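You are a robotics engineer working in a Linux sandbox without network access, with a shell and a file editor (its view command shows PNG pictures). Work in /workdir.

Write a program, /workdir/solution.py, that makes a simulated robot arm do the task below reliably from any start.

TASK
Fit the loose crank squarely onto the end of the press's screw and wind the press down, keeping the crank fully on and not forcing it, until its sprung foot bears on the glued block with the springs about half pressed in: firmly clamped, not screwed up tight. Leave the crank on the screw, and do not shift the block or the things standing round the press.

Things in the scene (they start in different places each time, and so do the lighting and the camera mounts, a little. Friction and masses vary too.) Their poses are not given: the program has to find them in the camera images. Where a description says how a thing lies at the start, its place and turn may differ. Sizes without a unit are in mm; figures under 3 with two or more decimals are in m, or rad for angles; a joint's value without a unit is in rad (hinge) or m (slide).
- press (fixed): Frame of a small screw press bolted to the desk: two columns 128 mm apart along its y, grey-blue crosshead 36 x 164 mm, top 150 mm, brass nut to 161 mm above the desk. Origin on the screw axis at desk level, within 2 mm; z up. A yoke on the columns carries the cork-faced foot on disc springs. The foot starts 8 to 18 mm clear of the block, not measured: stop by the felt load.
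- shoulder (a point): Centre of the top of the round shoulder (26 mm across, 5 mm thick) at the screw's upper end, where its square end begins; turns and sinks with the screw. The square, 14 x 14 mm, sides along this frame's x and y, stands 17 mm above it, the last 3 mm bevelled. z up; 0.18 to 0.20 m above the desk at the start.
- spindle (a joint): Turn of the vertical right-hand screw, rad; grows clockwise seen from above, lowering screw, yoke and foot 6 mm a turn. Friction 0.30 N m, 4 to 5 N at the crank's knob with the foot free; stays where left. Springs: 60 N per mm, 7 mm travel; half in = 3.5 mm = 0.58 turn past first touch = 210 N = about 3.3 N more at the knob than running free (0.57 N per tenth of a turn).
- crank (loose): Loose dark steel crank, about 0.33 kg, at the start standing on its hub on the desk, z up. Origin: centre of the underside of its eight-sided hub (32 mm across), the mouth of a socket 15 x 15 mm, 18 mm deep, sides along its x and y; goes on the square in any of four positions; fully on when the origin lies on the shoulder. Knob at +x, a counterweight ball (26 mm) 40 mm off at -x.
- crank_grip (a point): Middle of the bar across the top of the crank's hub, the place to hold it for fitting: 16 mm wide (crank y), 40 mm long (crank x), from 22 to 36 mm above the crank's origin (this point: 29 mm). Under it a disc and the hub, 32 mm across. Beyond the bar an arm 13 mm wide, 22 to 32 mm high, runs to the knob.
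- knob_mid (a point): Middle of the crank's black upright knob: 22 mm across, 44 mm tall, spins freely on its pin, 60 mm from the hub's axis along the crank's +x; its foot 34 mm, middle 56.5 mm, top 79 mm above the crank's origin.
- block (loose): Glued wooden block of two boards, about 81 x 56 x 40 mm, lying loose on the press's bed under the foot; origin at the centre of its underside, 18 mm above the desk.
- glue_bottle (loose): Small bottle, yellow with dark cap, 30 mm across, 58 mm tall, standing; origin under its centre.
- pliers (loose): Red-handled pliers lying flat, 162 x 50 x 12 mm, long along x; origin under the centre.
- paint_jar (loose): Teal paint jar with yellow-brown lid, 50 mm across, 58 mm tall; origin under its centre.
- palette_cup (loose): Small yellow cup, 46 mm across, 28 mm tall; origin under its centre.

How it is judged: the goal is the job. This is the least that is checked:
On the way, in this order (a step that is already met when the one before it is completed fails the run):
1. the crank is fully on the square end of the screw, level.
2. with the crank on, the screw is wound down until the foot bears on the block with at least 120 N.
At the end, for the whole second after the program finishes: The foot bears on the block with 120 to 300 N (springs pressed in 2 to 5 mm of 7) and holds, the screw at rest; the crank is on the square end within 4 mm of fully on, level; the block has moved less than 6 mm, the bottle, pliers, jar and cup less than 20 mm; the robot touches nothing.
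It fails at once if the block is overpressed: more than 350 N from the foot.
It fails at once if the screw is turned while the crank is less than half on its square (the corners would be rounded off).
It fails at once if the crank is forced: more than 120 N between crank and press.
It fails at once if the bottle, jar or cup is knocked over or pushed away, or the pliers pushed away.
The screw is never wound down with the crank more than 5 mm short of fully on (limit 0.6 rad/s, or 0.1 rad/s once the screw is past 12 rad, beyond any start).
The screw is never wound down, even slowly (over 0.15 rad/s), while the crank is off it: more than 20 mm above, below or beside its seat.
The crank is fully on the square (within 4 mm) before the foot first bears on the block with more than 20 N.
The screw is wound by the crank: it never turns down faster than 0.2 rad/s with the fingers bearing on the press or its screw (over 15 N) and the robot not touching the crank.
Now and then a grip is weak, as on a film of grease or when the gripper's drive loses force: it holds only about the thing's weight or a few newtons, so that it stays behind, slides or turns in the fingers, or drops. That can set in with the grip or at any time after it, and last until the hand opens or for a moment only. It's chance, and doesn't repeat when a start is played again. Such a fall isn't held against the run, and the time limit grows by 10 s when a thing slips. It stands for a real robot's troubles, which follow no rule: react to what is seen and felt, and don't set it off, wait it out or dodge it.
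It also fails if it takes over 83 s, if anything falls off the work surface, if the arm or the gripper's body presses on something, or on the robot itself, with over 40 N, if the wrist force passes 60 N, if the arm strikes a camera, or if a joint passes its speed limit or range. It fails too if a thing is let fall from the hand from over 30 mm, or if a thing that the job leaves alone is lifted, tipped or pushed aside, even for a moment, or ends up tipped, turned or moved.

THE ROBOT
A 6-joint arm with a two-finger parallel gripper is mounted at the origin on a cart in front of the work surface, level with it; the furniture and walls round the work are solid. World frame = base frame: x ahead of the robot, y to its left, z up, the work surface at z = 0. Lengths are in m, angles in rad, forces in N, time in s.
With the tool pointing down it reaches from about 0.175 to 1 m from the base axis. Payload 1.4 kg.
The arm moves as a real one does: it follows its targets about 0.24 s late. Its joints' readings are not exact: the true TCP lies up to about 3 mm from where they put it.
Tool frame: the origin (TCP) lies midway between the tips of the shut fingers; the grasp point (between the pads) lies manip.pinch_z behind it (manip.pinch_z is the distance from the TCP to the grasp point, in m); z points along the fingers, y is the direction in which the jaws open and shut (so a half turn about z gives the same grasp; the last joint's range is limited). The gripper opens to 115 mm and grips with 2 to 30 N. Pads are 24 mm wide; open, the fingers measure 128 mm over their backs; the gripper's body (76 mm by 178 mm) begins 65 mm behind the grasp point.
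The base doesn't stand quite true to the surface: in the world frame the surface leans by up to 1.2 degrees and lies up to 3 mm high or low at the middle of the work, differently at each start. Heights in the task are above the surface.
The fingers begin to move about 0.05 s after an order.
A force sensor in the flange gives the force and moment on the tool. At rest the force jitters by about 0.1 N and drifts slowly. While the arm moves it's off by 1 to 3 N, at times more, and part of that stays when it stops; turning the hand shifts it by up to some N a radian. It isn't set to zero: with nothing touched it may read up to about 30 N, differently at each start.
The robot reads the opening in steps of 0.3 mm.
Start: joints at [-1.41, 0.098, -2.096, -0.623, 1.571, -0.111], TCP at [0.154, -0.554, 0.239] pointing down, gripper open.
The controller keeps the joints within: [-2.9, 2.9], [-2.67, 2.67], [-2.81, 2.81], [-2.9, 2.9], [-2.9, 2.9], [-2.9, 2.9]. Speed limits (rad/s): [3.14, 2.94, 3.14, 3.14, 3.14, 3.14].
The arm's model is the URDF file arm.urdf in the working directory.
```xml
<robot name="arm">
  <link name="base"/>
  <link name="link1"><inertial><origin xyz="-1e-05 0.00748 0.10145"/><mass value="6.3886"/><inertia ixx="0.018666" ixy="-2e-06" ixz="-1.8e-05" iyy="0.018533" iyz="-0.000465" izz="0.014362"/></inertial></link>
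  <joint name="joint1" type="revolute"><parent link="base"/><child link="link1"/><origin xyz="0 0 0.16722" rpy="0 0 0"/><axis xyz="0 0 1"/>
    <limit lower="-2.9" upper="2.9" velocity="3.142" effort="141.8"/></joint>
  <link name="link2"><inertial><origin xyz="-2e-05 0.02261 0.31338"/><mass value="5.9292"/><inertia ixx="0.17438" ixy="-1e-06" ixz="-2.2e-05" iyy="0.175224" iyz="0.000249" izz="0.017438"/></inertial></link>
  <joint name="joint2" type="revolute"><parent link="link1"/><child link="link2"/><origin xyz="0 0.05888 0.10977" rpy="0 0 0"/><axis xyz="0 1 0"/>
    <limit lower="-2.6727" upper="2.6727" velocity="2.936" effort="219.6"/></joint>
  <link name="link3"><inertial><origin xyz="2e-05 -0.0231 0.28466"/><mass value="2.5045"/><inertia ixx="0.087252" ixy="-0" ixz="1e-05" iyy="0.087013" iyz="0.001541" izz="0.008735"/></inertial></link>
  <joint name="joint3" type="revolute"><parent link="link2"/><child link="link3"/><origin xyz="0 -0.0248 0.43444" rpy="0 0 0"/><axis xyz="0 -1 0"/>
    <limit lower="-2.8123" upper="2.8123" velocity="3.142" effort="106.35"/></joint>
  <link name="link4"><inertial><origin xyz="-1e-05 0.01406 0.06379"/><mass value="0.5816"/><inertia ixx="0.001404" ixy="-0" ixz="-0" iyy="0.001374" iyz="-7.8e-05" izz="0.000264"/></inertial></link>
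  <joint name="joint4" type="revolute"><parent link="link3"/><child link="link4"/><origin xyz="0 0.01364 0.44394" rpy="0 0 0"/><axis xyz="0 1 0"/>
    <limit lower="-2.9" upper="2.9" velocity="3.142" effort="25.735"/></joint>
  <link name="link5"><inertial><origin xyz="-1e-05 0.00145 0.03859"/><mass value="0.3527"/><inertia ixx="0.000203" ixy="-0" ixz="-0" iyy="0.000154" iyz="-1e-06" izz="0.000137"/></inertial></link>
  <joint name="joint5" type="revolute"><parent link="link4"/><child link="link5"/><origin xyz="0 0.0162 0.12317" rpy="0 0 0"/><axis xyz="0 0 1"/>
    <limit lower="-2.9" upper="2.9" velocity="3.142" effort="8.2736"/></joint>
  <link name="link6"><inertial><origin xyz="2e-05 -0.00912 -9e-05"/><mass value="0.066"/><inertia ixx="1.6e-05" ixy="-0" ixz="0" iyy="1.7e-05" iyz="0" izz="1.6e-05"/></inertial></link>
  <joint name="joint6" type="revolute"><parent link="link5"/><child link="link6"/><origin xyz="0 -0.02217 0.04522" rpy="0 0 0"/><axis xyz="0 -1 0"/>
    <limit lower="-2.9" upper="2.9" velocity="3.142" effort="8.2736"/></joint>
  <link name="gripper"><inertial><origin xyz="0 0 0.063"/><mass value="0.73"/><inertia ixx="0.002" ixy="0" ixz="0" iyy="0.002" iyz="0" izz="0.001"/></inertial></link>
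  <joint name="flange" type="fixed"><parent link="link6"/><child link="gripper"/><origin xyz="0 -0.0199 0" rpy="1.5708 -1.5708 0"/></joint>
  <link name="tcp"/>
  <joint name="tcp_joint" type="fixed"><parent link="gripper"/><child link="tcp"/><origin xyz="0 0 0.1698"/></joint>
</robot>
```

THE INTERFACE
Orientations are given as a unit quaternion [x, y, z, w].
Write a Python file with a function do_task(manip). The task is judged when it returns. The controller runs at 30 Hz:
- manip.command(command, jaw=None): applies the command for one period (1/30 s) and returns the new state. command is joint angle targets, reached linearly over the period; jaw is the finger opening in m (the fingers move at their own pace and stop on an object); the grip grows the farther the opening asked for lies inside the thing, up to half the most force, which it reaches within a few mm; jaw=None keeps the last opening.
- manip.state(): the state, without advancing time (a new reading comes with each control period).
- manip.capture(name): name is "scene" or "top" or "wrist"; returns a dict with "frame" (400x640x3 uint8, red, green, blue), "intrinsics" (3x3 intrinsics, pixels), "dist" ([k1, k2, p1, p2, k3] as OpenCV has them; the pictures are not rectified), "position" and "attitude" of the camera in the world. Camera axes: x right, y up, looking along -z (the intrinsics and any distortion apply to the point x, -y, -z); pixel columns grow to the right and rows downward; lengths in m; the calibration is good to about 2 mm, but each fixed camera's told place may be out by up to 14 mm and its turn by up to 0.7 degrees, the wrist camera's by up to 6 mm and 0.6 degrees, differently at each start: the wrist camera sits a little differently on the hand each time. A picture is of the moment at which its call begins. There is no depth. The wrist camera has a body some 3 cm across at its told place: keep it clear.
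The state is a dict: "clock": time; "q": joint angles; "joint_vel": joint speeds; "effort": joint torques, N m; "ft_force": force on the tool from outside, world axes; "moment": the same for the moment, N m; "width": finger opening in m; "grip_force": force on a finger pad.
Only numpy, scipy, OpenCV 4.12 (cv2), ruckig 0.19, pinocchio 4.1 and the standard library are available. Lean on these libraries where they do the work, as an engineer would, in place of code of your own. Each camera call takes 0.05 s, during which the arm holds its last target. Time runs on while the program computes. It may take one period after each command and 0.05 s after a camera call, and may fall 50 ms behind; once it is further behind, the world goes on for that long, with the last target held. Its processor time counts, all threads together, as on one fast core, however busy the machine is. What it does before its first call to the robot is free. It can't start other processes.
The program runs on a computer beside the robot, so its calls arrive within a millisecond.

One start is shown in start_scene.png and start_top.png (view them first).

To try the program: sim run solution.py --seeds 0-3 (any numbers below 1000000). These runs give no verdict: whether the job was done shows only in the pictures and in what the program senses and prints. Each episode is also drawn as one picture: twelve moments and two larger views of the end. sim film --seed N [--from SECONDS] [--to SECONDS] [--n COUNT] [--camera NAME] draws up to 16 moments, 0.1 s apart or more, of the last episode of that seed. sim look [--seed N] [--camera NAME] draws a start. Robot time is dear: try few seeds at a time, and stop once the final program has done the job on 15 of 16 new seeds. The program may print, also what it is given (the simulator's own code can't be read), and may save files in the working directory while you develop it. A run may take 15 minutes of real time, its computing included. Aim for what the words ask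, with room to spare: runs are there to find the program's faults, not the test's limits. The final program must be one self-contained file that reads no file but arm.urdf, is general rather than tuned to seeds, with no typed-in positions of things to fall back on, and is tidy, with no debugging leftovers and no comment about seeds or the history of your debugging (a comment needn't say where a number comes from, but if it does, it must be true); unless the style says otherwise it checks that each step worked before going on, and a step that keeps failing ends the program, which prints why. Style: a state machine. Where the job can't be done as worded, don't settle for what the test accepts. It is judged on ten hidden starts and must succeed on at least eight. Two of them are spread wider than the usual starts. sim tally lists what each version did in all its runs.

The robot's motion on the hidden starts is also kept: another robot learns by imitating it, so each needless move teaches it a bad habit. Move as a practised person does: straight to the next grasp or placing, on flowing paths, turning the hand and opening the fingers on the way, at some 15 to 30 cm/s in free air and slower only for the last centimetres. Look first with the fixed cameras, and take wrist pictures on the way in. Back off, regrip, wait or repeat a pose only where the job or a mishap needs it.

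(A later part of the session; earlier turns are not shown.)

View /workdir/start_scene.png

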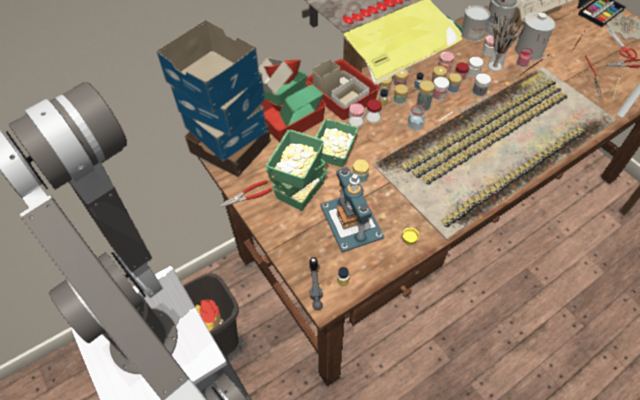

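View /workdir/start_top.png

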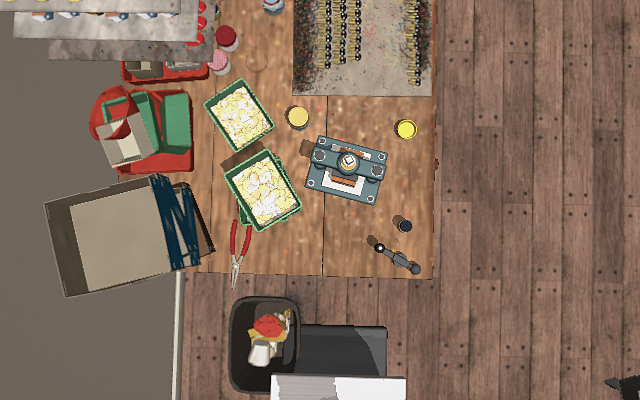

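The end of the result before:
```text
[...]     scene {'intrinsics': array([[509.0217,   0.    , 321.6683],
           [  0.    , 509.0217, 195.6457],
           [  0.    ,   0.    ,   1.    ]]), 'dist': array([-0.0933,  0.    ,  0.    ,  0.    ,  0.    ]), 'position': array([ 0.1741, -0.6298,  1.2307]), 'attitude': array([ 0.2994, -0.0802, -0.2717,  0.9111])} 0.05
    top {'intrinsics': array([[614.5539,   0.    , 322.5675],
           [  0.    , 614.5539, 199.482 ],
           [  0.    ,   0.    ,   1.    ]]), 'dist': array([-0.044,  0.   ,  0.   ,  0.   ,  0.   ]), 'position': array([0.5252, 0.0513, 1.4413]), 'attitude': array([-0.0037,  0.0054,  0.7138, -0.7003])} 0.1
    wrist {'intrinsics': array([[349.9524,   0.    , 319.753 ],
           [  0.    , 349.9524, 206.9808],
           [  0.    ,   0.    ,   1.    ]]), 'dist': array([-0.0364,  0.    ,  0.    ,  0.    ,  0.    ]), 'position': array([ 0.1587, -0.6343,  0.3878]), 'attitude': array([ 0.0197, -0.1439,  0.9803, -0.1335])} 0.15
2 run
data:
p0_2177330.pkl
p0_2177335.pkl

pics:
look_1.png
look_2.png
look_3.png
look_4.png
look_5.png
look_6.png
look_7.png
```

```bash
cd /workdir; cat > dev/common.py <<'E'
import numpy as np, pinocchio as pin, pickle, cv2, glob
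from scipy.spatial.transform import Rotation as R
np.set_printoptions(precision=4,suppress=True,linewidth=160)
model=pin.buildModelFromUrdf('/workdir/arm.urdf'); data=model.createData(); fid=model.getFrameId('tcp')
def fk(q):
    pin.framesForwardKinematics(model,data,np.asarray(q)); return data.oMf[fid].homogeneous.copy()
def camT(c):
    T=np.eye(4); T[:3,:3]=R.from_quat(c['attitude']).as_matrix()@np.diag([1,-1,-1]); T[:3,3]=c['position']; return T
def ray(c,uv):
    p=cv2.undistortPoints(np.array([[uv]],float),c['intrinsics'],c['dist'])[0,0]
    return camT(c)[:3,:3]@np.r_[p,1]
def onz(c,uv,z):
    d=ray(c,uv); return c['position']+d*(z-c['position'][2])/d[2]
E
cd dev; python -c "
from common import *
for f in sorted(glob.glob('../data/p0*')):
    d=pickle.load(open(f,'rb')); T=fk(d['s']['q']); print(T); print(np.linalg.inv(T)@camT(d['wrist']))
    print(np.abs(d['top']['frame'].astype(int)[...,::-1]-cv2.imread('../start_top.png')).mean())
d=pickle.load(open(sorted(glob.glob('../data/p0*'))[1],'rb'))
c=d['top']
print(onz(c,(342,137),.2),onz(c,(399,248),.03),onz(c,(428,270),0),onz(c,(420,88),0),onz(c,(320,270),0),onz(c,(195,250),0),onz(c,(260,200),.1))
cv2.imwrite('/tmp/a.png',np.hstack([cv2.resize(c['frame'][90:290,270:450,::-1],None,fx=4,fy=4,interpolation=cv2.INTER_CUBIC),cv2.resize(d['scene']['frame'][140:340,270:450,::-1],None,fx=4,fy=4,interpolation=cv2.INTER_CUBIC)]))
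"
```

View /tmp/a.png

```text
[[ 0.2684 -0.9633 -0.0003  0.1542]
 [-0.9633 -0.2684  0.0018 -0.5531]
 [-0.0018 -0.0002 -1.      0.2377]
 [ 0.      0.      0.      1.    ]]
[[-0.0011 -0.9583 -0.2856  0.0791]
 [ 1.     -0.0011  0.0001  0.0174]
 [-0.0004 -0.2856  0.9583 -0.1502]
 [ 0.      0.      0.      1.    ]]
23.89553385416667
[[ 0.2685 -0.9633 -0.0004  0.1542]
 [-0.9633 -0.2685  0.0025 -0.5531]
 [-0.0025 -0.0003 -1.      0.2373]
 [ 0.      0.      0.      1.    ]]
[[-0.0011 -0.9583 -0.2856  0.0791]
 [ 1.     -0.0011  0.      0.0174]
 [-0.0004 -0.2856  0.9583 -0.1502]
 [ 0.      0.      0.      1.    ]]
20.8058046875
[0.7069 0.0135 0.2   ] [ 0.4746 -0.1207  0.03  ] [ 0.4218 -0.192   0.    ] [ 0.8556 -0.1783  0.    ] [0.4226 0.0624 0.    ] [0.4702 0.3585 0.    ] [0.5831 0.1931 0.1   ]
```

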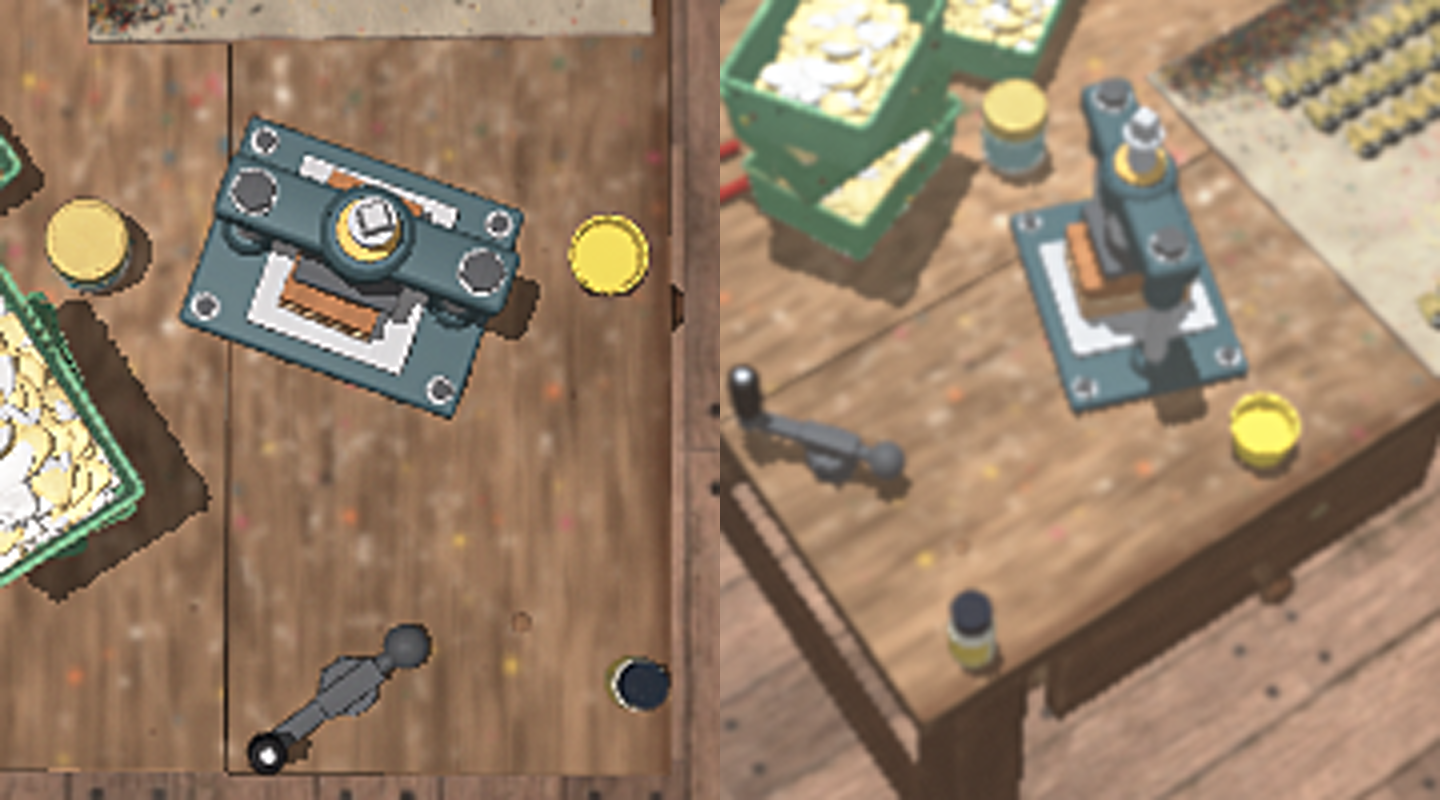

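```bash
cd /workdir; mkdir -p data/look; time (for s in $(seq 100 147); do f=$(sim look --seed $s --camera top | awk '{print $2}'); mv $f data/look/top_$s.png; done); python -c "
import cv2,numpy as np
ims=[cv2.imread(f'data/look/top_{i}.png')[80:310,230:460] for i in range(100,148)]
cv2.imwrite('/tmp/m.png',np.vstack([np.hstack(ims[i:i+8]) for i in range(0,48,8)]))"
```

View /tmp/m.png

```text

real	2m2.035s
user	0m1.417s
sys	0m0.413s
```

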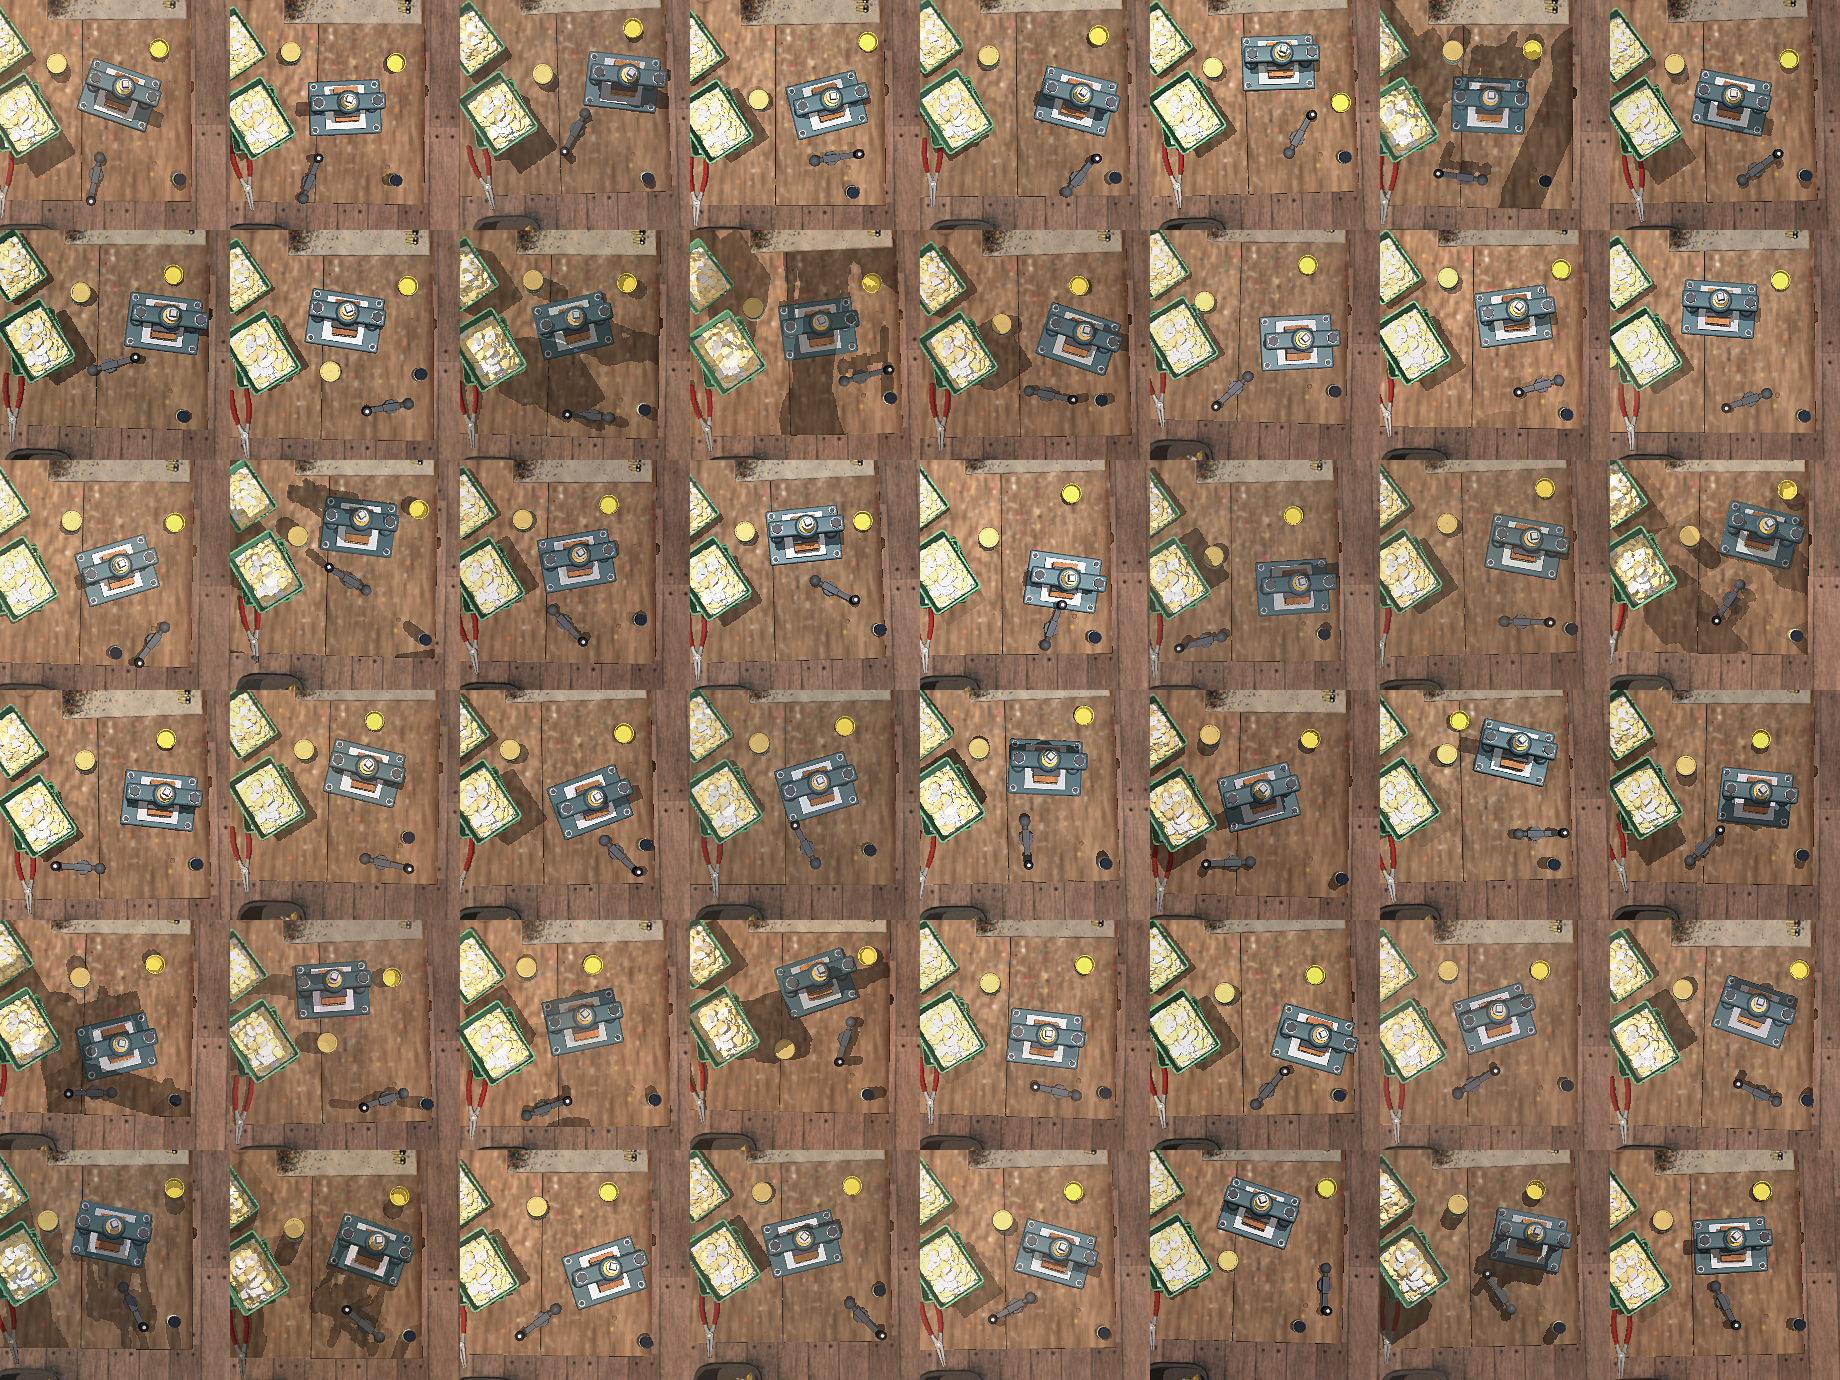

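```bash
cd /workdir/dev; python -c "
from common import *
out=[]
for i in (100,106,111,112,121,132,135,146,120,103,104,140):
    im=cv2.imread(f'../data/look/top_{i}.png')[80:310,230:460].astype(np.float32)+4
    b,g,r=cv2.split(im)
    a=np.log(b/r); c=np.log(g/b)
    out.append(np.vstack([im-4,np.dstack([np.clip(160+a*200,0,255)]*3),np.dstack([np.clip(128+c*300,0,255)]*3)]))
cv2.imwrite('/tmp/m.png',np.vstack([np.hstack(out[:6]),np.hstack(out[6:])]).astype(np.uint8))
"
```

View /tmp/m.png

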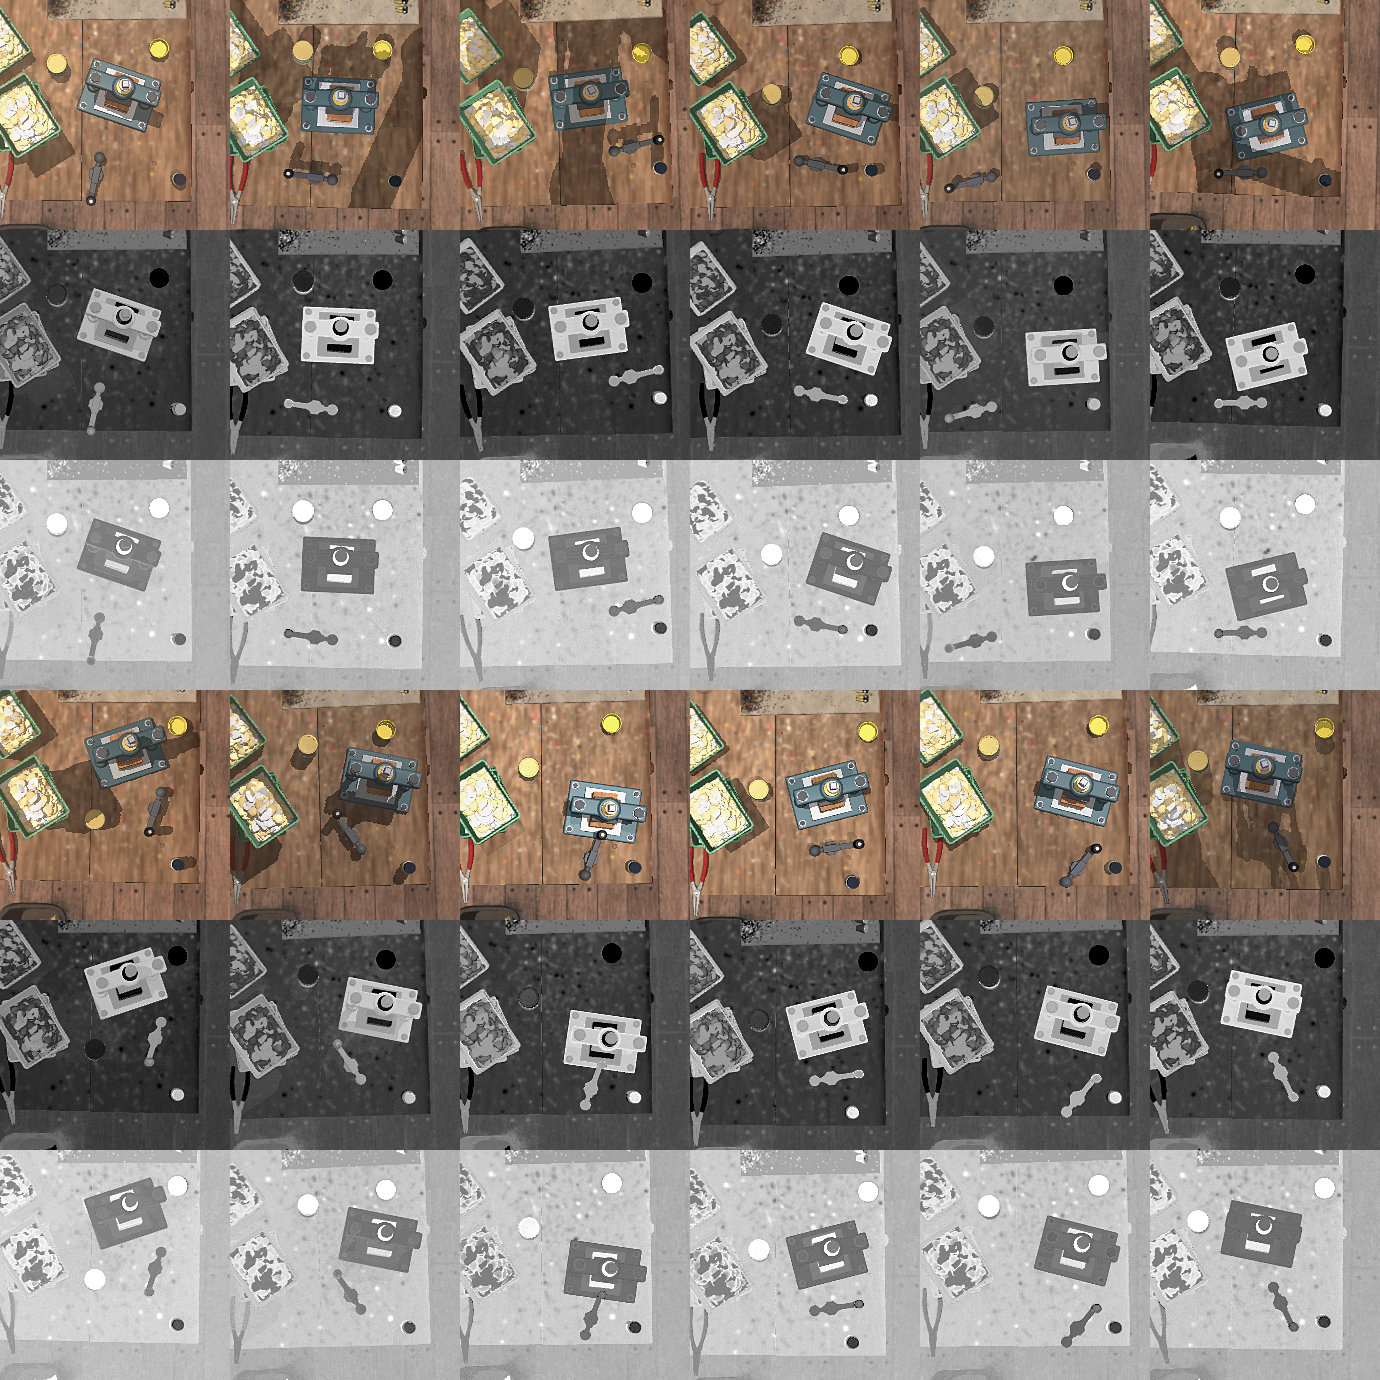

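```bash
cd /workdir/dev; cat > coarse.py <<'E'
import numpy as np, cv2
from scipy.spatial.transform import Rotation as R
def rz(a):
    c,s=np.cos(a),np.sin(a); return np.array([[c,-s,0],[s,c,0],[0,0,1.]])
class View:
    def __init__(s,c):
        s.rgb=c['frame']; s.K=np.asarray(c['intrinsics'],float); s.dist=np.asarray(c['dist'],float)
        s.R=R.from_quat(c['attitude']).as_matrix()@np.diag([1.,-1,-1]); s.p=np.asarray(c['position'],float)
    def project(s,P):
        c=(np.asarray(P)-s.p)@s.R
        x=c[...,:2]/c[...,2:]; r2=(x*x).sum(-1,keepdims=True)
        return x*(1+s.dist[0]*r2)*s.K[0,0]+s.K[:2,2]
    def ortho(s,c,half,res):
        g=np.arange(-half,half+res/2,res); X,Y=np.meshgrid(g+c[0],g+c[1])
        P=np.dstack([X,Y,np.full_like(X,c[2])])
        return cv2.remap(s.rgb,s.project(P).astype(np.float32),None,cv2.INTER_LINEAR).astype(np.float32),P
def blue(im): return np.log((im[...,2]+4)/(im[...,0]+4))
def find_press(v):
    im,P=v.ortho([.6,0,.018],.4,.002)
    m=((blue(im)>.15)&(np.abs(np.log((im[...,1]+4)/(im[...,2]+4))+.08)<.15)).astype(np.uint8)
    m=cv2.morphologyEx(cv2.morphologyEx(m,cv2.MORPH_OPEN,np.ones((2,2))),cv2.MORPH_CLOSE,np.ones((9,9)))
    cs,_=cv2.findContours(m,cv2.RETR_EXTERNAL,cv2.CHAIN_APPROX_NONE)
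    c=max(cs,key=cv2.contourArea); (u,w),(a,b),ang=cv2.minAreaRect(c)
    yaw=np.radians(ang)+(np.pi/2 if a>b else 0); yaw=(yaw+np.pi/2)%np.pi-np.pi/2
    p=P[int(round(w)),int(round(u))].copy(); p[2]=.19
    im,P=v.ortho(p,.05,.001)
    ys,xs=np.mgrid[-24:25,-24:25]; r=np.hypot(xs,ys)
    b=blue(im); neutral=np.exp(-(b/.2)**2)*im.mean(-1)/255; brass=np.clip(-b-.2,0,.4)/.4
    sc=cv2.filter2D(neutral,-1,((r<12)/(r<12).sum()).astype(np.float32))+cv2.filter2D(brass,-1,(((r>13)&(r<19))/((r>13)&(r<19)).sum()).astype(np.float32))
    sc[np.hypot(*(P-p)[...,:2].transpose(2,0,1))>.025]=0
    return P[np.unravel_index(sc.argmax(),sc.shape)],yaw,(a*2,b*2)
def find_crank(v,press):
    res=.002; im,P=v.ortho([.55,0,.03],.3,res)
    b=blue(im); g=np.log((im[...,1]+4)/(im[...,2]+4))
    f=(np.clip((b+.4)/.3,0,1)*np.clip((.3-g)/.15,0,1)*np.clip((190-im.min(-1))/30,0,1)).astype(np.float32)
    ys,xs=np.mgrid[-42:43,-42:43]*res; best=(-9,)
    for a in np.radians(np.arange(0,360,7.5)):
        x=xs*np.cos(a)+ys*np.sin(a); y=-xs*np.sin(a)+ys*np.cos(a)
        d=np.minimum.reduce([np.hypot(x,y)-.016,np.hypot(x+.04,y)-.013,np.hypot(x-.06,y)-.011,np.hypot(x-np.clip(x,-.04,.06),y)-.0065])
        i=d<0; o=(d>.002)&(d<.01)
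        sc=cv2.matchTemplate(f,(i/i.sum()-o/o.sum()).astype(np.float32),cv2.TM_CCORR)
        _,m,_,l=cv2.minMaxLoc(sc)
        if m>best[0]: best=(m,P[l[1]+42,l[0]+42],a)
    return best
E
cat > t1.py <<'E'
from common import *; from coarse import *; import time
c=pickle.load(open(sorted(glob.glob('../data/p0*'))[0],'rb'))['top']; out=[]
for i in range(100,148):
    c['frame']=cv2.imread(f'../data/look/top_{i}.png')[...,::-1].copy(); v=View(c); t=time.process_time()
    p,y,sz=find_press(v); s,k,a=find_crank(v,p)
    d=rz(-y)@(k-p)
    print(i,p,round(np.degrees(y)),np.round(sz),round(s,2),k,round(np.degrees(a)),d[:2],round(time.process_time()-t,2))
    im=c['frame'][...,::-1].copy()
    for A,B in((p,p+rz(y)@[.05,0,0]),(k,k+rz(a)@[.06,0,0])):
        cv2.line(im,tuple(v.project(A).round().astype(int)),tuple(v.project(B).round().astype(int)),(0,0,255))
    out.append(im[80:310,230:460])
cv2.imwrite('/tmp/m.png',np.vstack([np.hstack(out[i:i+8]) for i in range(0,48,8)]))
E
python t1.py
```

View /tmp/m.png

```text
Traceback (most recent call last):
  File "/workdir/dev/t1.py", line 7, in <module>
    print(i,p,round(np.degrees(y)),np.round(sz),round(s,2),k,round(np.degrees(a)),d[:2],round(time.process_time()-t,2))
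                                   ~~~~~~~~^^^^
ValueError: setting an array element with a sequence. The requested array has an inhomogeneous shape after 1 dimensions. The detected shape was (2,) + inhomogeneous part.
```

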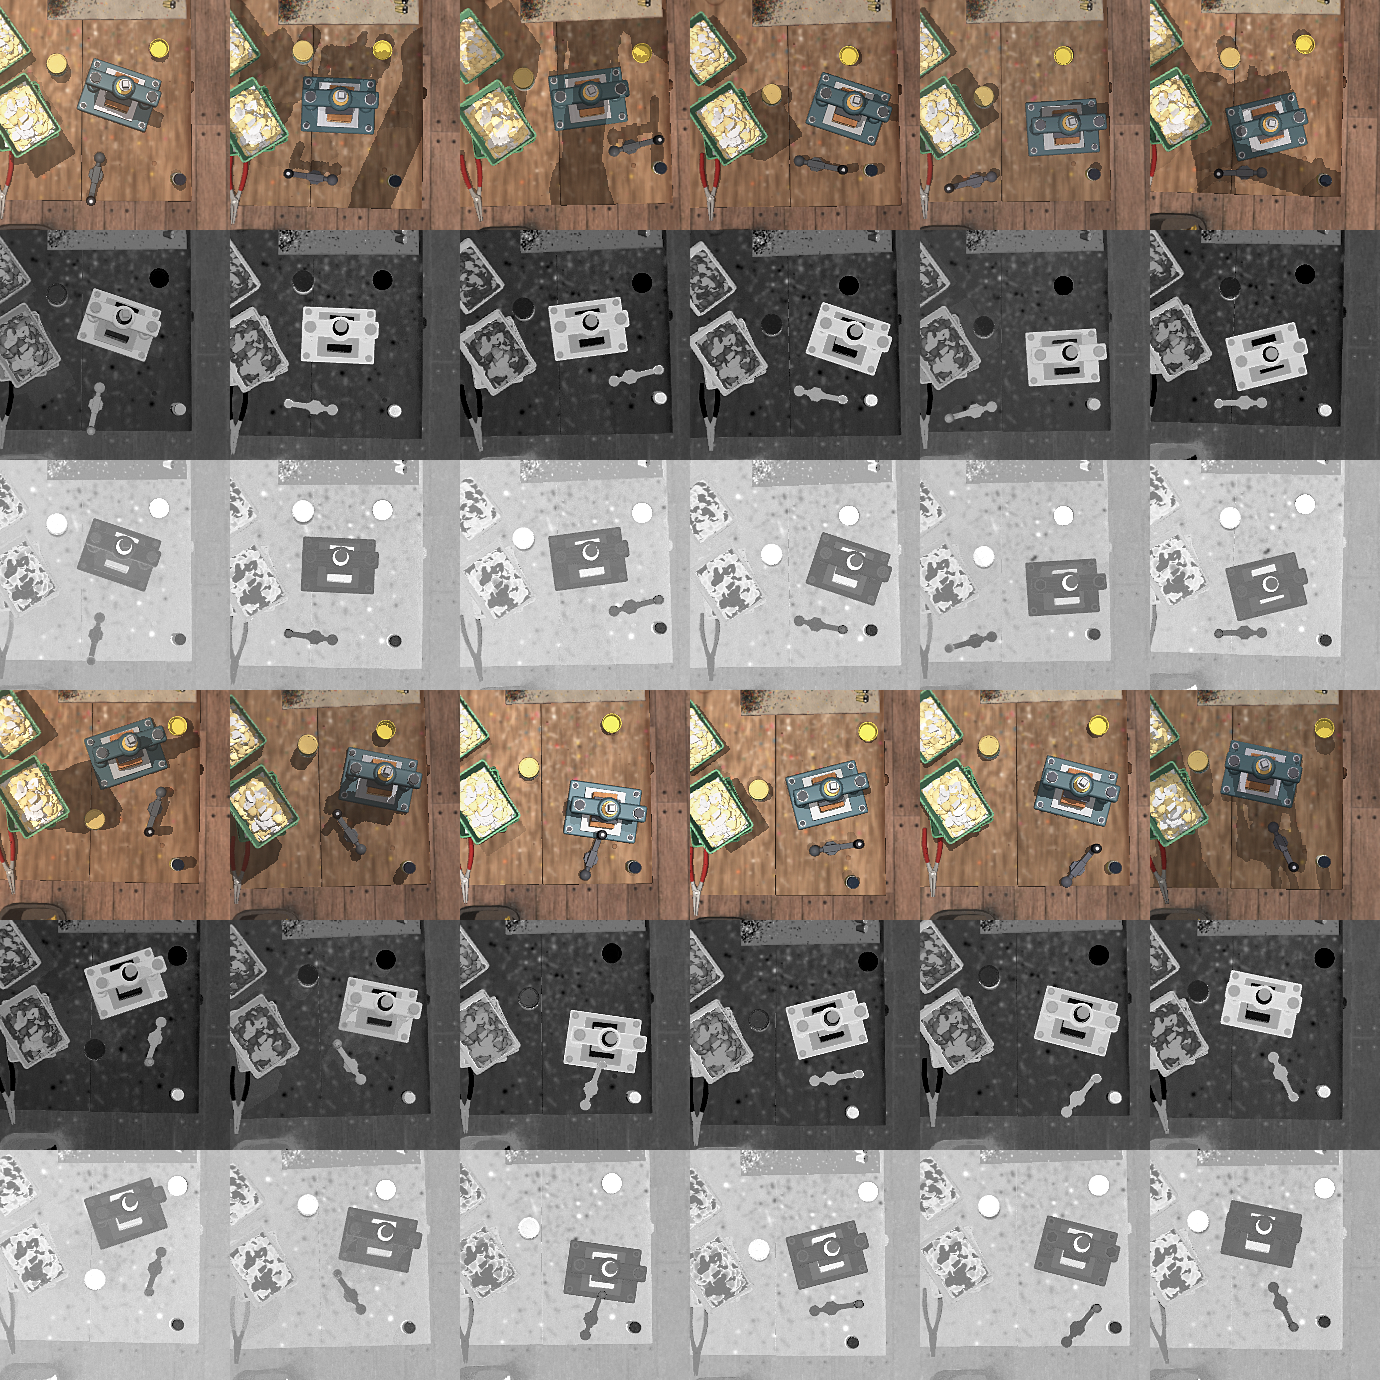

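```bash
cd /workdir/dev; sed -i 's/,yaw,(a\*2,b\*2)/,yaw,0/' coarse.py; python t1.py
```

View /tmp/m.png

```text
100 [ 0.615 -0.022  0.19 ] 21 0 0.82 [0.416 0.044 0.03 ] 165 [-0.1615  0.1336] 0.16
101 [ 0.581 -0.007  0.19 ] 2 0 0.91 [0.402 0.082 0.03 ] 338 [-0.1763  0.0942] 0.09
102 [ 0.634 -0.112  0.19 ] -7 0 0.87 [ 0.522 -0.006  0.03 ] 150 [-0.1246  0.0908] 0.09
103 [ 0.587 -0.054  0.19 ] 13 0 0.91 [ 0.454 -0.064  0.03 ] 278 [-0.1317  0.0212] 0.09
104 [ 0.593 -0.095  0.19 ] -16 0 0.87 [ 0.406 -0.098  0.03 ] 315 [-0.1794 -0.0529] 0.1
105 [ 0.683 -0.036  0.19 ] 1 0 0.89 [ 0.5   -0.076  0.03 ] 330 [-0.1837 -0.0367] 0.09
106 [0.589 0.011 0.19 ] -4 0 0.92 [0.412 0.068 0.03 ] 82 [-0.1802  0.0458] 0.08
107 [ 0.593 -0.015  0.19 ] -13 0 0.88 [ 0.428 -0.072  0.03 ] 308 [-0.1487 -0.0914] 0.1
108 [ 0.611 -0.115  0.19 ] -8 0 0.94 [0.508 0.01  0.03 ] 285 [-0.1202  0.1086] 0.09
109 [ 0.623 -0.005  0.19 ] -10 0 0.91 [ 0.41  -0.106  0.03 ] 98 [-0.1927 -0.1358] 0.08
110 [0.611 0.    0.19 ] 13 0 0.89 [ 0.39 -0.04  0.03] 82 [-0.2244  0.0089] 0.09
111 [ 0.599 -0.031  0.19 ] 7 0 0.86 [ 0.478 -0.132  0.03 ] 285 [-0.1317 -0.0865] 0.09
112 [ 0.577 -0.101  0.19 ] -20 0 0.89 [ 0.44  -0.028  0.03 ] 255 [-0.1535  0.0229] 0.09
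113 [ 0.562 -0.079  0.19 ] 2 0 0.86 [0.456 0.068 0.03 ] 135 [-0.1014  0.1502] 0.09
114 [ 0.628 -0.047  0.19 ] 7 0 0.89 [ 0.46 -0.11  0.03] 105 [-0.1741 -0.0435] 0.09
115 [0.647 0.01  0.19 ] -5 0 0.81 [ 0.428 -0.058  0.03 ] 105 [-0.2119 -0.0875] 0.09
116 [ 0.573 -0.01   0.19 ] 15 0 0.85 [ 0.4   -0.088  0.03 ] 142 [-0.1873 -0.0305] 0.09
117 [ 0.67  -0.033  0.19 ] -8 0 0.88 [ 0.54  -0.016  0.03 ] 60 [-0.1311 -0.0009] 0.09
118 [ 0.595 -0.008  0.19 ] 9 0 0.89 [0.444 0.024 0.03 ] 225 [-0.1444  0.0544] 0.08
119 [ 0.657 -0.004  0.19 ] 5 0 0.87 [ 0.522 -0.06   0.03 ] 240 [-0.1392 -0.0446] 0.09
120 [ 0.543 -0.07   0.19 ] -9 0 0.82 [ 0.43  -0.038  0.03 ] 338 [-0.1167  0.0136] 0.09
121 [ 0.535 -0.071  0.19 ] 3 0 0.89 [0.404 0.138 0.03 ] 105 [-0.1211  0.2149] 0.09
122 [ 0.627 -0.077  0.19 ] -11 0 0.8 [ 0.444 -0.062  0.03 ] 270 [-0.1824 -0.0212] 0.09
123 [ 0.653 -0.088  0.19 ] -15 0 0.87 [ 0.498 -0.014  0.03 ] 142 [-0.1687  0.0321] 0.08
124 [ 0.574 -0.102  0.19 ] -7 0 0.87 [0.412 0.074 0.03 ] 82 [-0.1835  0.1534] 0.09
125 [0.472 0.388 0.19 ] -90 0 0.81 [ 0.42  -0.086  0.03 ] 255 [ 0.474 -0.052] 0.09
126 [ 0.566 -0.042  0.19 ] 19 0 0.89 [ 0.442 -0.096  0.03 ] 225 [-0.1348 -0.0107] 0.08
127 [ 0.599 -0.028  0.19 ] 15 0 0.79 [ 0.456 -0.006  0.03 ] 30 [-0.132   0.0591] 0.09
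128 [ 0.647 -0.03   0.19 ] -4 0 0.86 [0.478 0.018 0.03 ] 180 [-0.1717  0.0371] 0.09
129 [0.583 0.007 0.19 ] 13 0 0.92 [0.422 0.074 0.03 ] 90 [-0.1416  0.1018] 0.09
130 [ 0.681 -0.054  0.19 ] -14 0 0.88 [ 0.486 -0.096  0.03 ] 270 [-0.179 -0.088] 0.08
131 [ 0.58  -0.074  0.19 ] -7 0 0.91 [0.454 0.052 0.03 ] 315 [-0.1407  0.1094] 0.09
132 [ 0.533 -0.01   0.19 ] 13 0 0.91 [0.422 0.046 0.03 ] 90 [-0.096  0.079] 0.09
133 [0.669 0.023 0.19 ] 4 0 0.82 [ 0.406 -0.096  0.03 ] 105 [-0.2698 -0.1027] 0.1
134 [0.436 0.388 0.19 ] -90 0 0.84 [0.384 0.074 0.03 ] 292 [ 0.314 -0.052] 0.09
135 [ 0.681 -0.031  0.19 ] 17 0 0.79 [ 0.544 -0.096  0.03 ] 165 [-0.15   -0.0221] 0.08
136 [ 0.552 -0.024  0.19 ] -8 0 0.83 [ 0.422 -0.056  0.03 ] 75 [-0.1246 -0.049 ] 0.08
137 [ 0.549 -0.113  0.19 ] -17 0 0.88 [ 0.426 -0.004  0.03 ] 315 [-0.1493  0.0686] 0.09
138 [0.446 0.4   0.19 ] -90 0 0.85 [0.442 0.05  0.03 ] 300 [ 0.35  -0.004] 0.08
139 [ 0.615 -0.069  0.19 ] -20 0 0.84 [ 0.416 -0.082  0.03 ] 68 [-0.183  -0.0792] 0.08
140 [0.633 0.003 0.19 ] -13 0 0.88 [ 0.466 -0.038  0.03 ] 202 [-0.1538 -0.077 ] 0.09
141 [ 0.599 -0.065  0.19 ] -20 0 0.84 [ 0.412 -0.048  0.03 ] 53 [-0.1818 -0.0469] 0.09
142 [ 0.545 -0.073  0.19 ] 16 0 0.86 [0.43  0.076 0.03 ] 128 [-0.0709  0.1743] 0.08
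143 [0.608 0.004 0.19 ] 13 0 0.85 [ 0.434 -0.13   0.03 ] 225 [-0.1991 -0.0927] 0.09
144 [ 0.586 -0.053  0.19 ] -16 0 0.86 [0.46  0.044 0.03 ] 120 [-0.1478  0.0587] 0.09
145 [0.682 0.006 0.19 ] -19 0 0.86 [ 0.504 -0.14   0.03 ] 180 [-0.1198 -0.1966] 0.09
146 [ 0.618 -0.084  0.19 ] -13 0 0.84 [ 0.484 -0.014  0.03 ] 30 [-0.146   0.0393] 0.09
147 [ 0.608 -0.02   0.19 ] 2 0 0.84 [0.47  0.004 0.03 ] 210 [-0.1372  0.0284] 0.09
```

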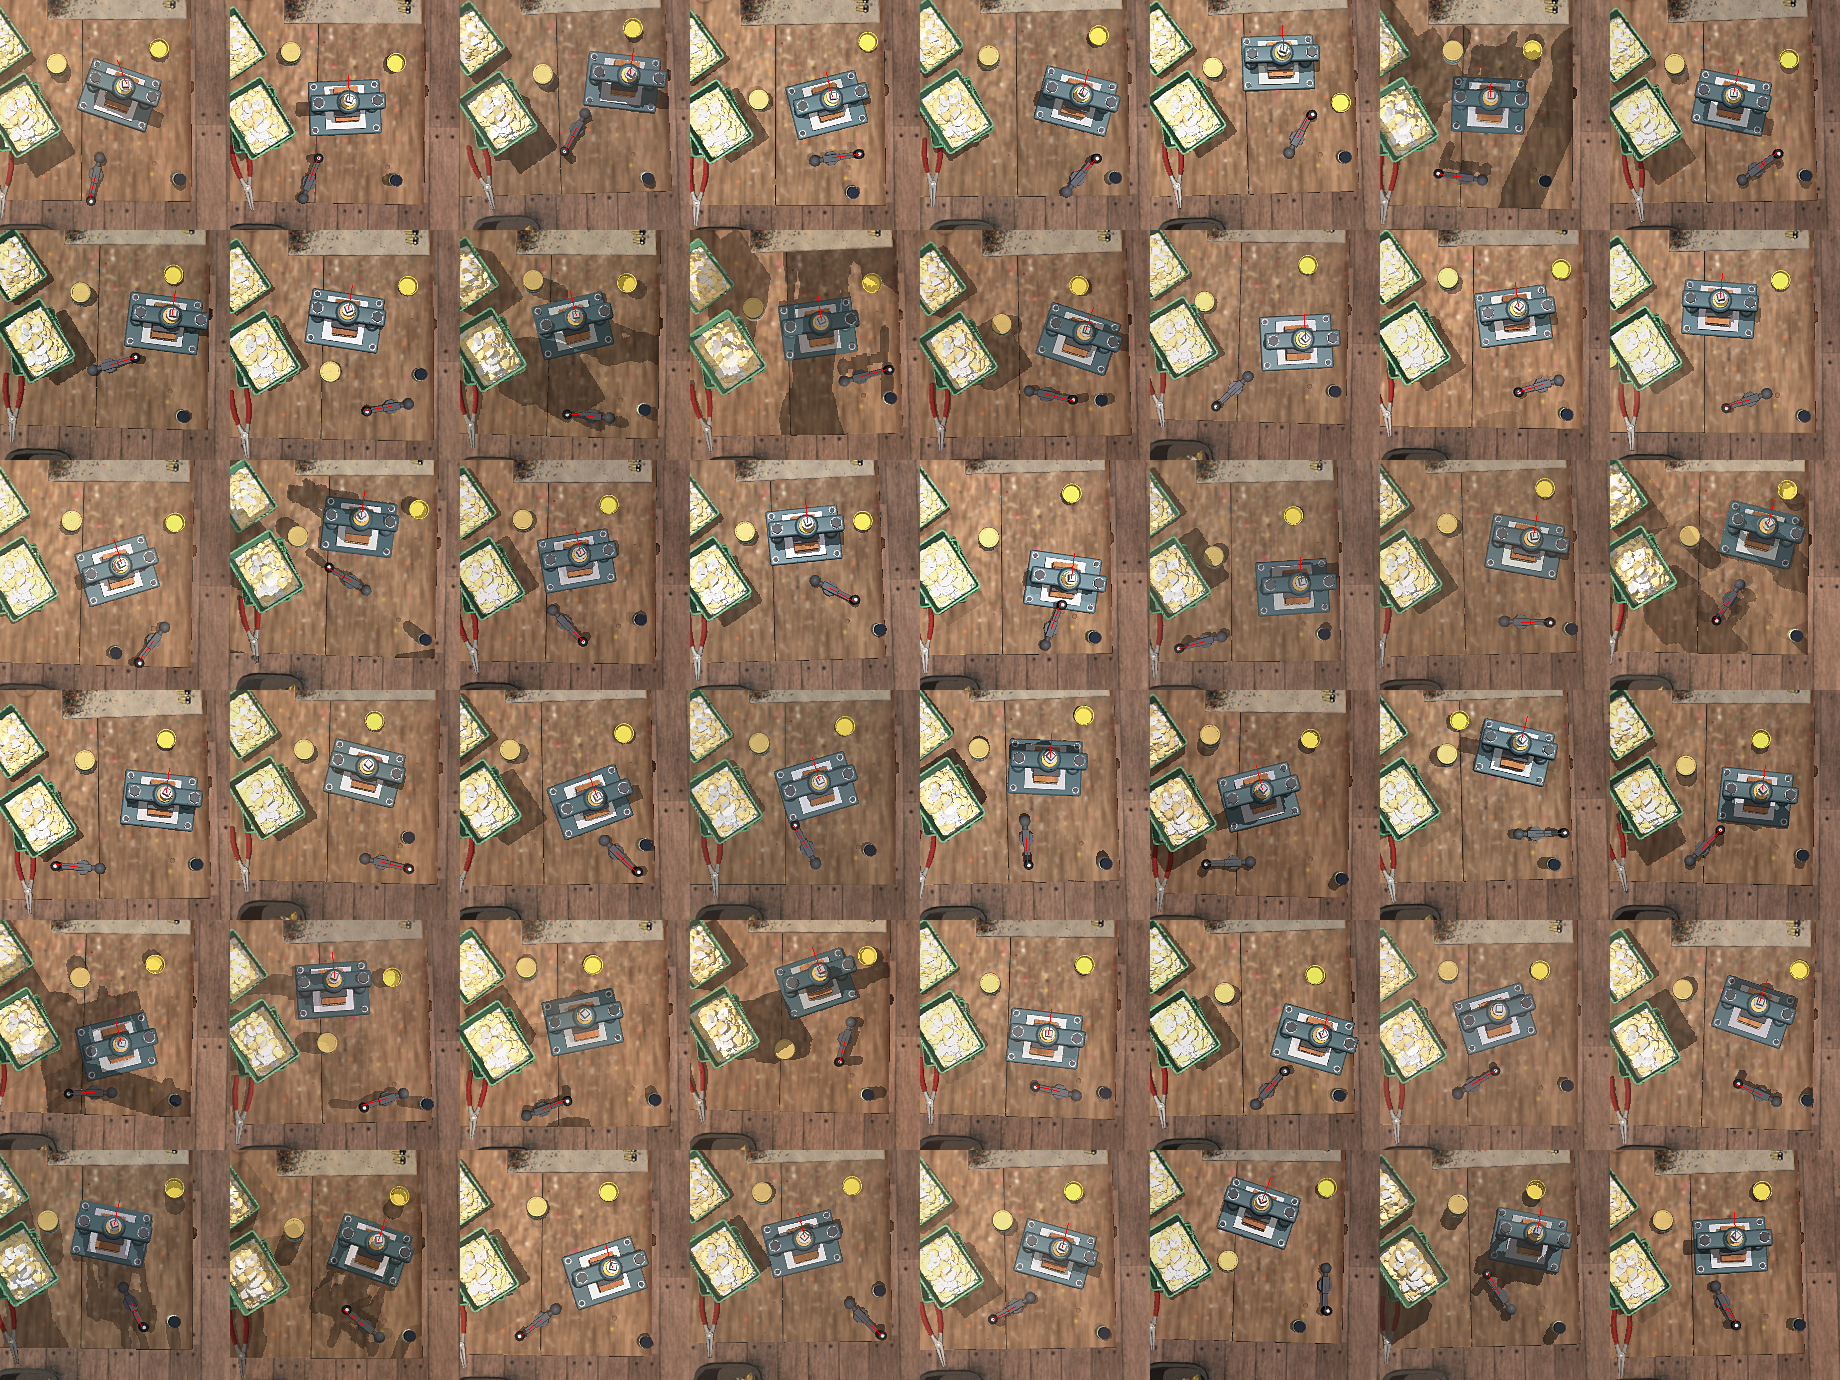

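```bash
cd /workdir/dev; cat > rob.py <<'E'
import pinocchio as pin, pickle, time
model=pin.buildModelFromUrdf('arm.urdf'); data=model.createData(); fid=model.getFrameId('tcp')
def fk(q):
    pin.framesForwardKinematics(model,data,np.asarray(q)); return data.oMf[fid].copy()
def down(yaw): return rz(yaw)@np.diag([1.,-1,-1])
def ik(p,Rm,q):
    q=q.copy(); G=pin.SE3(Rm,np.asarray(p,float))
    for _ in range(20):
        e=pin.log6(fk(q).actInv(G)).vector
        if np.abs(e).max()<1e-6: break
        q+=np.linalg.solve(pin.computeFrameJacobian(model,data,q,fid),e)
    return q
class Rob:
    def __init__(s,m):
        s.m=m; s.s=m.state(); s.q=np.array(s.s['q']); T=fk(s.q); s.p=T.translation.copy(); s.yaw=np.arctan2(T.rotation[1,0],T.rotation[0,0]); s.log=[]; s.pics=[]
    def step(s,p,yaw,jaw=None):
        s.p=np.array(p,float); s.yaw=yaw; s.q=ik(p,down(yaw),s.q); s.s=s.m.command(s.q,jaw); s.log.append(dict(s.s,cmd=s.q.copy()))
    def go(s,p,yaw,T,jaw=None,wait=0,snap=0):
        p0,y0=s.p.copy(),s.yaw; n=int(T*30)
        for i in range(1,n+1):
            u=i/n; u=u**3*(10-15*u+6*u*u); s.step(p0+(np.array(p)-p0)*u,y0+(yaw-y0)*u,jaw)
            if snap and i%snap==0: s.snap()
        for i in range(int(wait*30)): s.step(s.p,s.yaw,jaw)
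    def snap(s,n='wrist'):
        st=s.m.state(); c=s.m.capture(n); c['s']=st; c['name']=n; s.pics.append(c); return c
    def save(s,tag):
        f='data/%s_%d.pkl'%(tag,int(time.time()*100%1e8)); pickle.dump(dict(log=s.log,pics=s.pics),open(f,'wb')); print(f)
E
cat > p1m.py <<'E'
def do_task(m):
    r=Rob(m); v=View(r.snap('top')); r.snap('scene'); r.snap()
    p,y,_=find_press(v); s,k,a=find_crank(v,p); print(p,y,k,a)
    yaw=(a+np.pi/2)%np.pi-np.pi/2
    r.go([k[0],k[1],.25],yaw,2.2,jaw=.05,wait=.5); r.snap()
    r.go([k[0],k[1],.11],yaw,1,wait=.5,snap=10); r.snap()
    r.go([k[0],k[1],.25],yaw,.8,jaw=.03)
    for yw,z,j in ((1.5,.26,.03),(0,.235,.016),(-1.5,.26,0.0),(-2.7,.235,.115)):
        r.go([p[0],p[1],z],yw,1.5,jaw=j,wait=.5); r.snap()
    r.snap('scene')
    r.save('p1')
E
cat coarse.py rob.py p1m.py > p1.py; cd ..; sim run dev/p1.py --seeds 103,106,132
```

```text
seed 103: ran (14.95 s)
  peaks (forces smoothed over 0.04 s; joint_speed as a share of its limit): {'wrist_N': 0.85, 'joint_speed': 1.07}
  printed:
    [ 0.625 -0.053  0.19 ] 0.2546246653749078 [ 0.502 -0.062  0.03 ] 4.843288674284264
    data/p1_21801496.pkl
seed 106: ran (14.95 s)
  peaks (forces smoothed over 0.04 s; joint_speed as a share of its limit): {'wrist_N': 0.83, 'joint_speed': 0.55}
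  printed:
    [ 0.621 -0.027  0.19 ] -0.021735788710845583 [0.454 0.028 0.03 ] 1.4398966328953218
    data/p1_21801543.pkl
seed 132: stopped at 6.25 s: joint 6 passed its speed limit (6.25 s)
  peaks (forces smoothed over 0.04 s; joint_speed as a share of its limit): {'wrist_N': 0.82, 'joint_speed': 1.1}
  printed:
    [ 0.558 -0.043  0.19 ] 0.26481731523594076 [0.45  0.006 0.03 ] 1.5707963267948966
seed 103 drawn, picture: /workdir/pics/film_5_103.png
seed 106 drawn, picture: /workdir/pics/film_5_106.png
seed 132 drawn, picture: /workdir/pics/film_5_132.png
3 run
```

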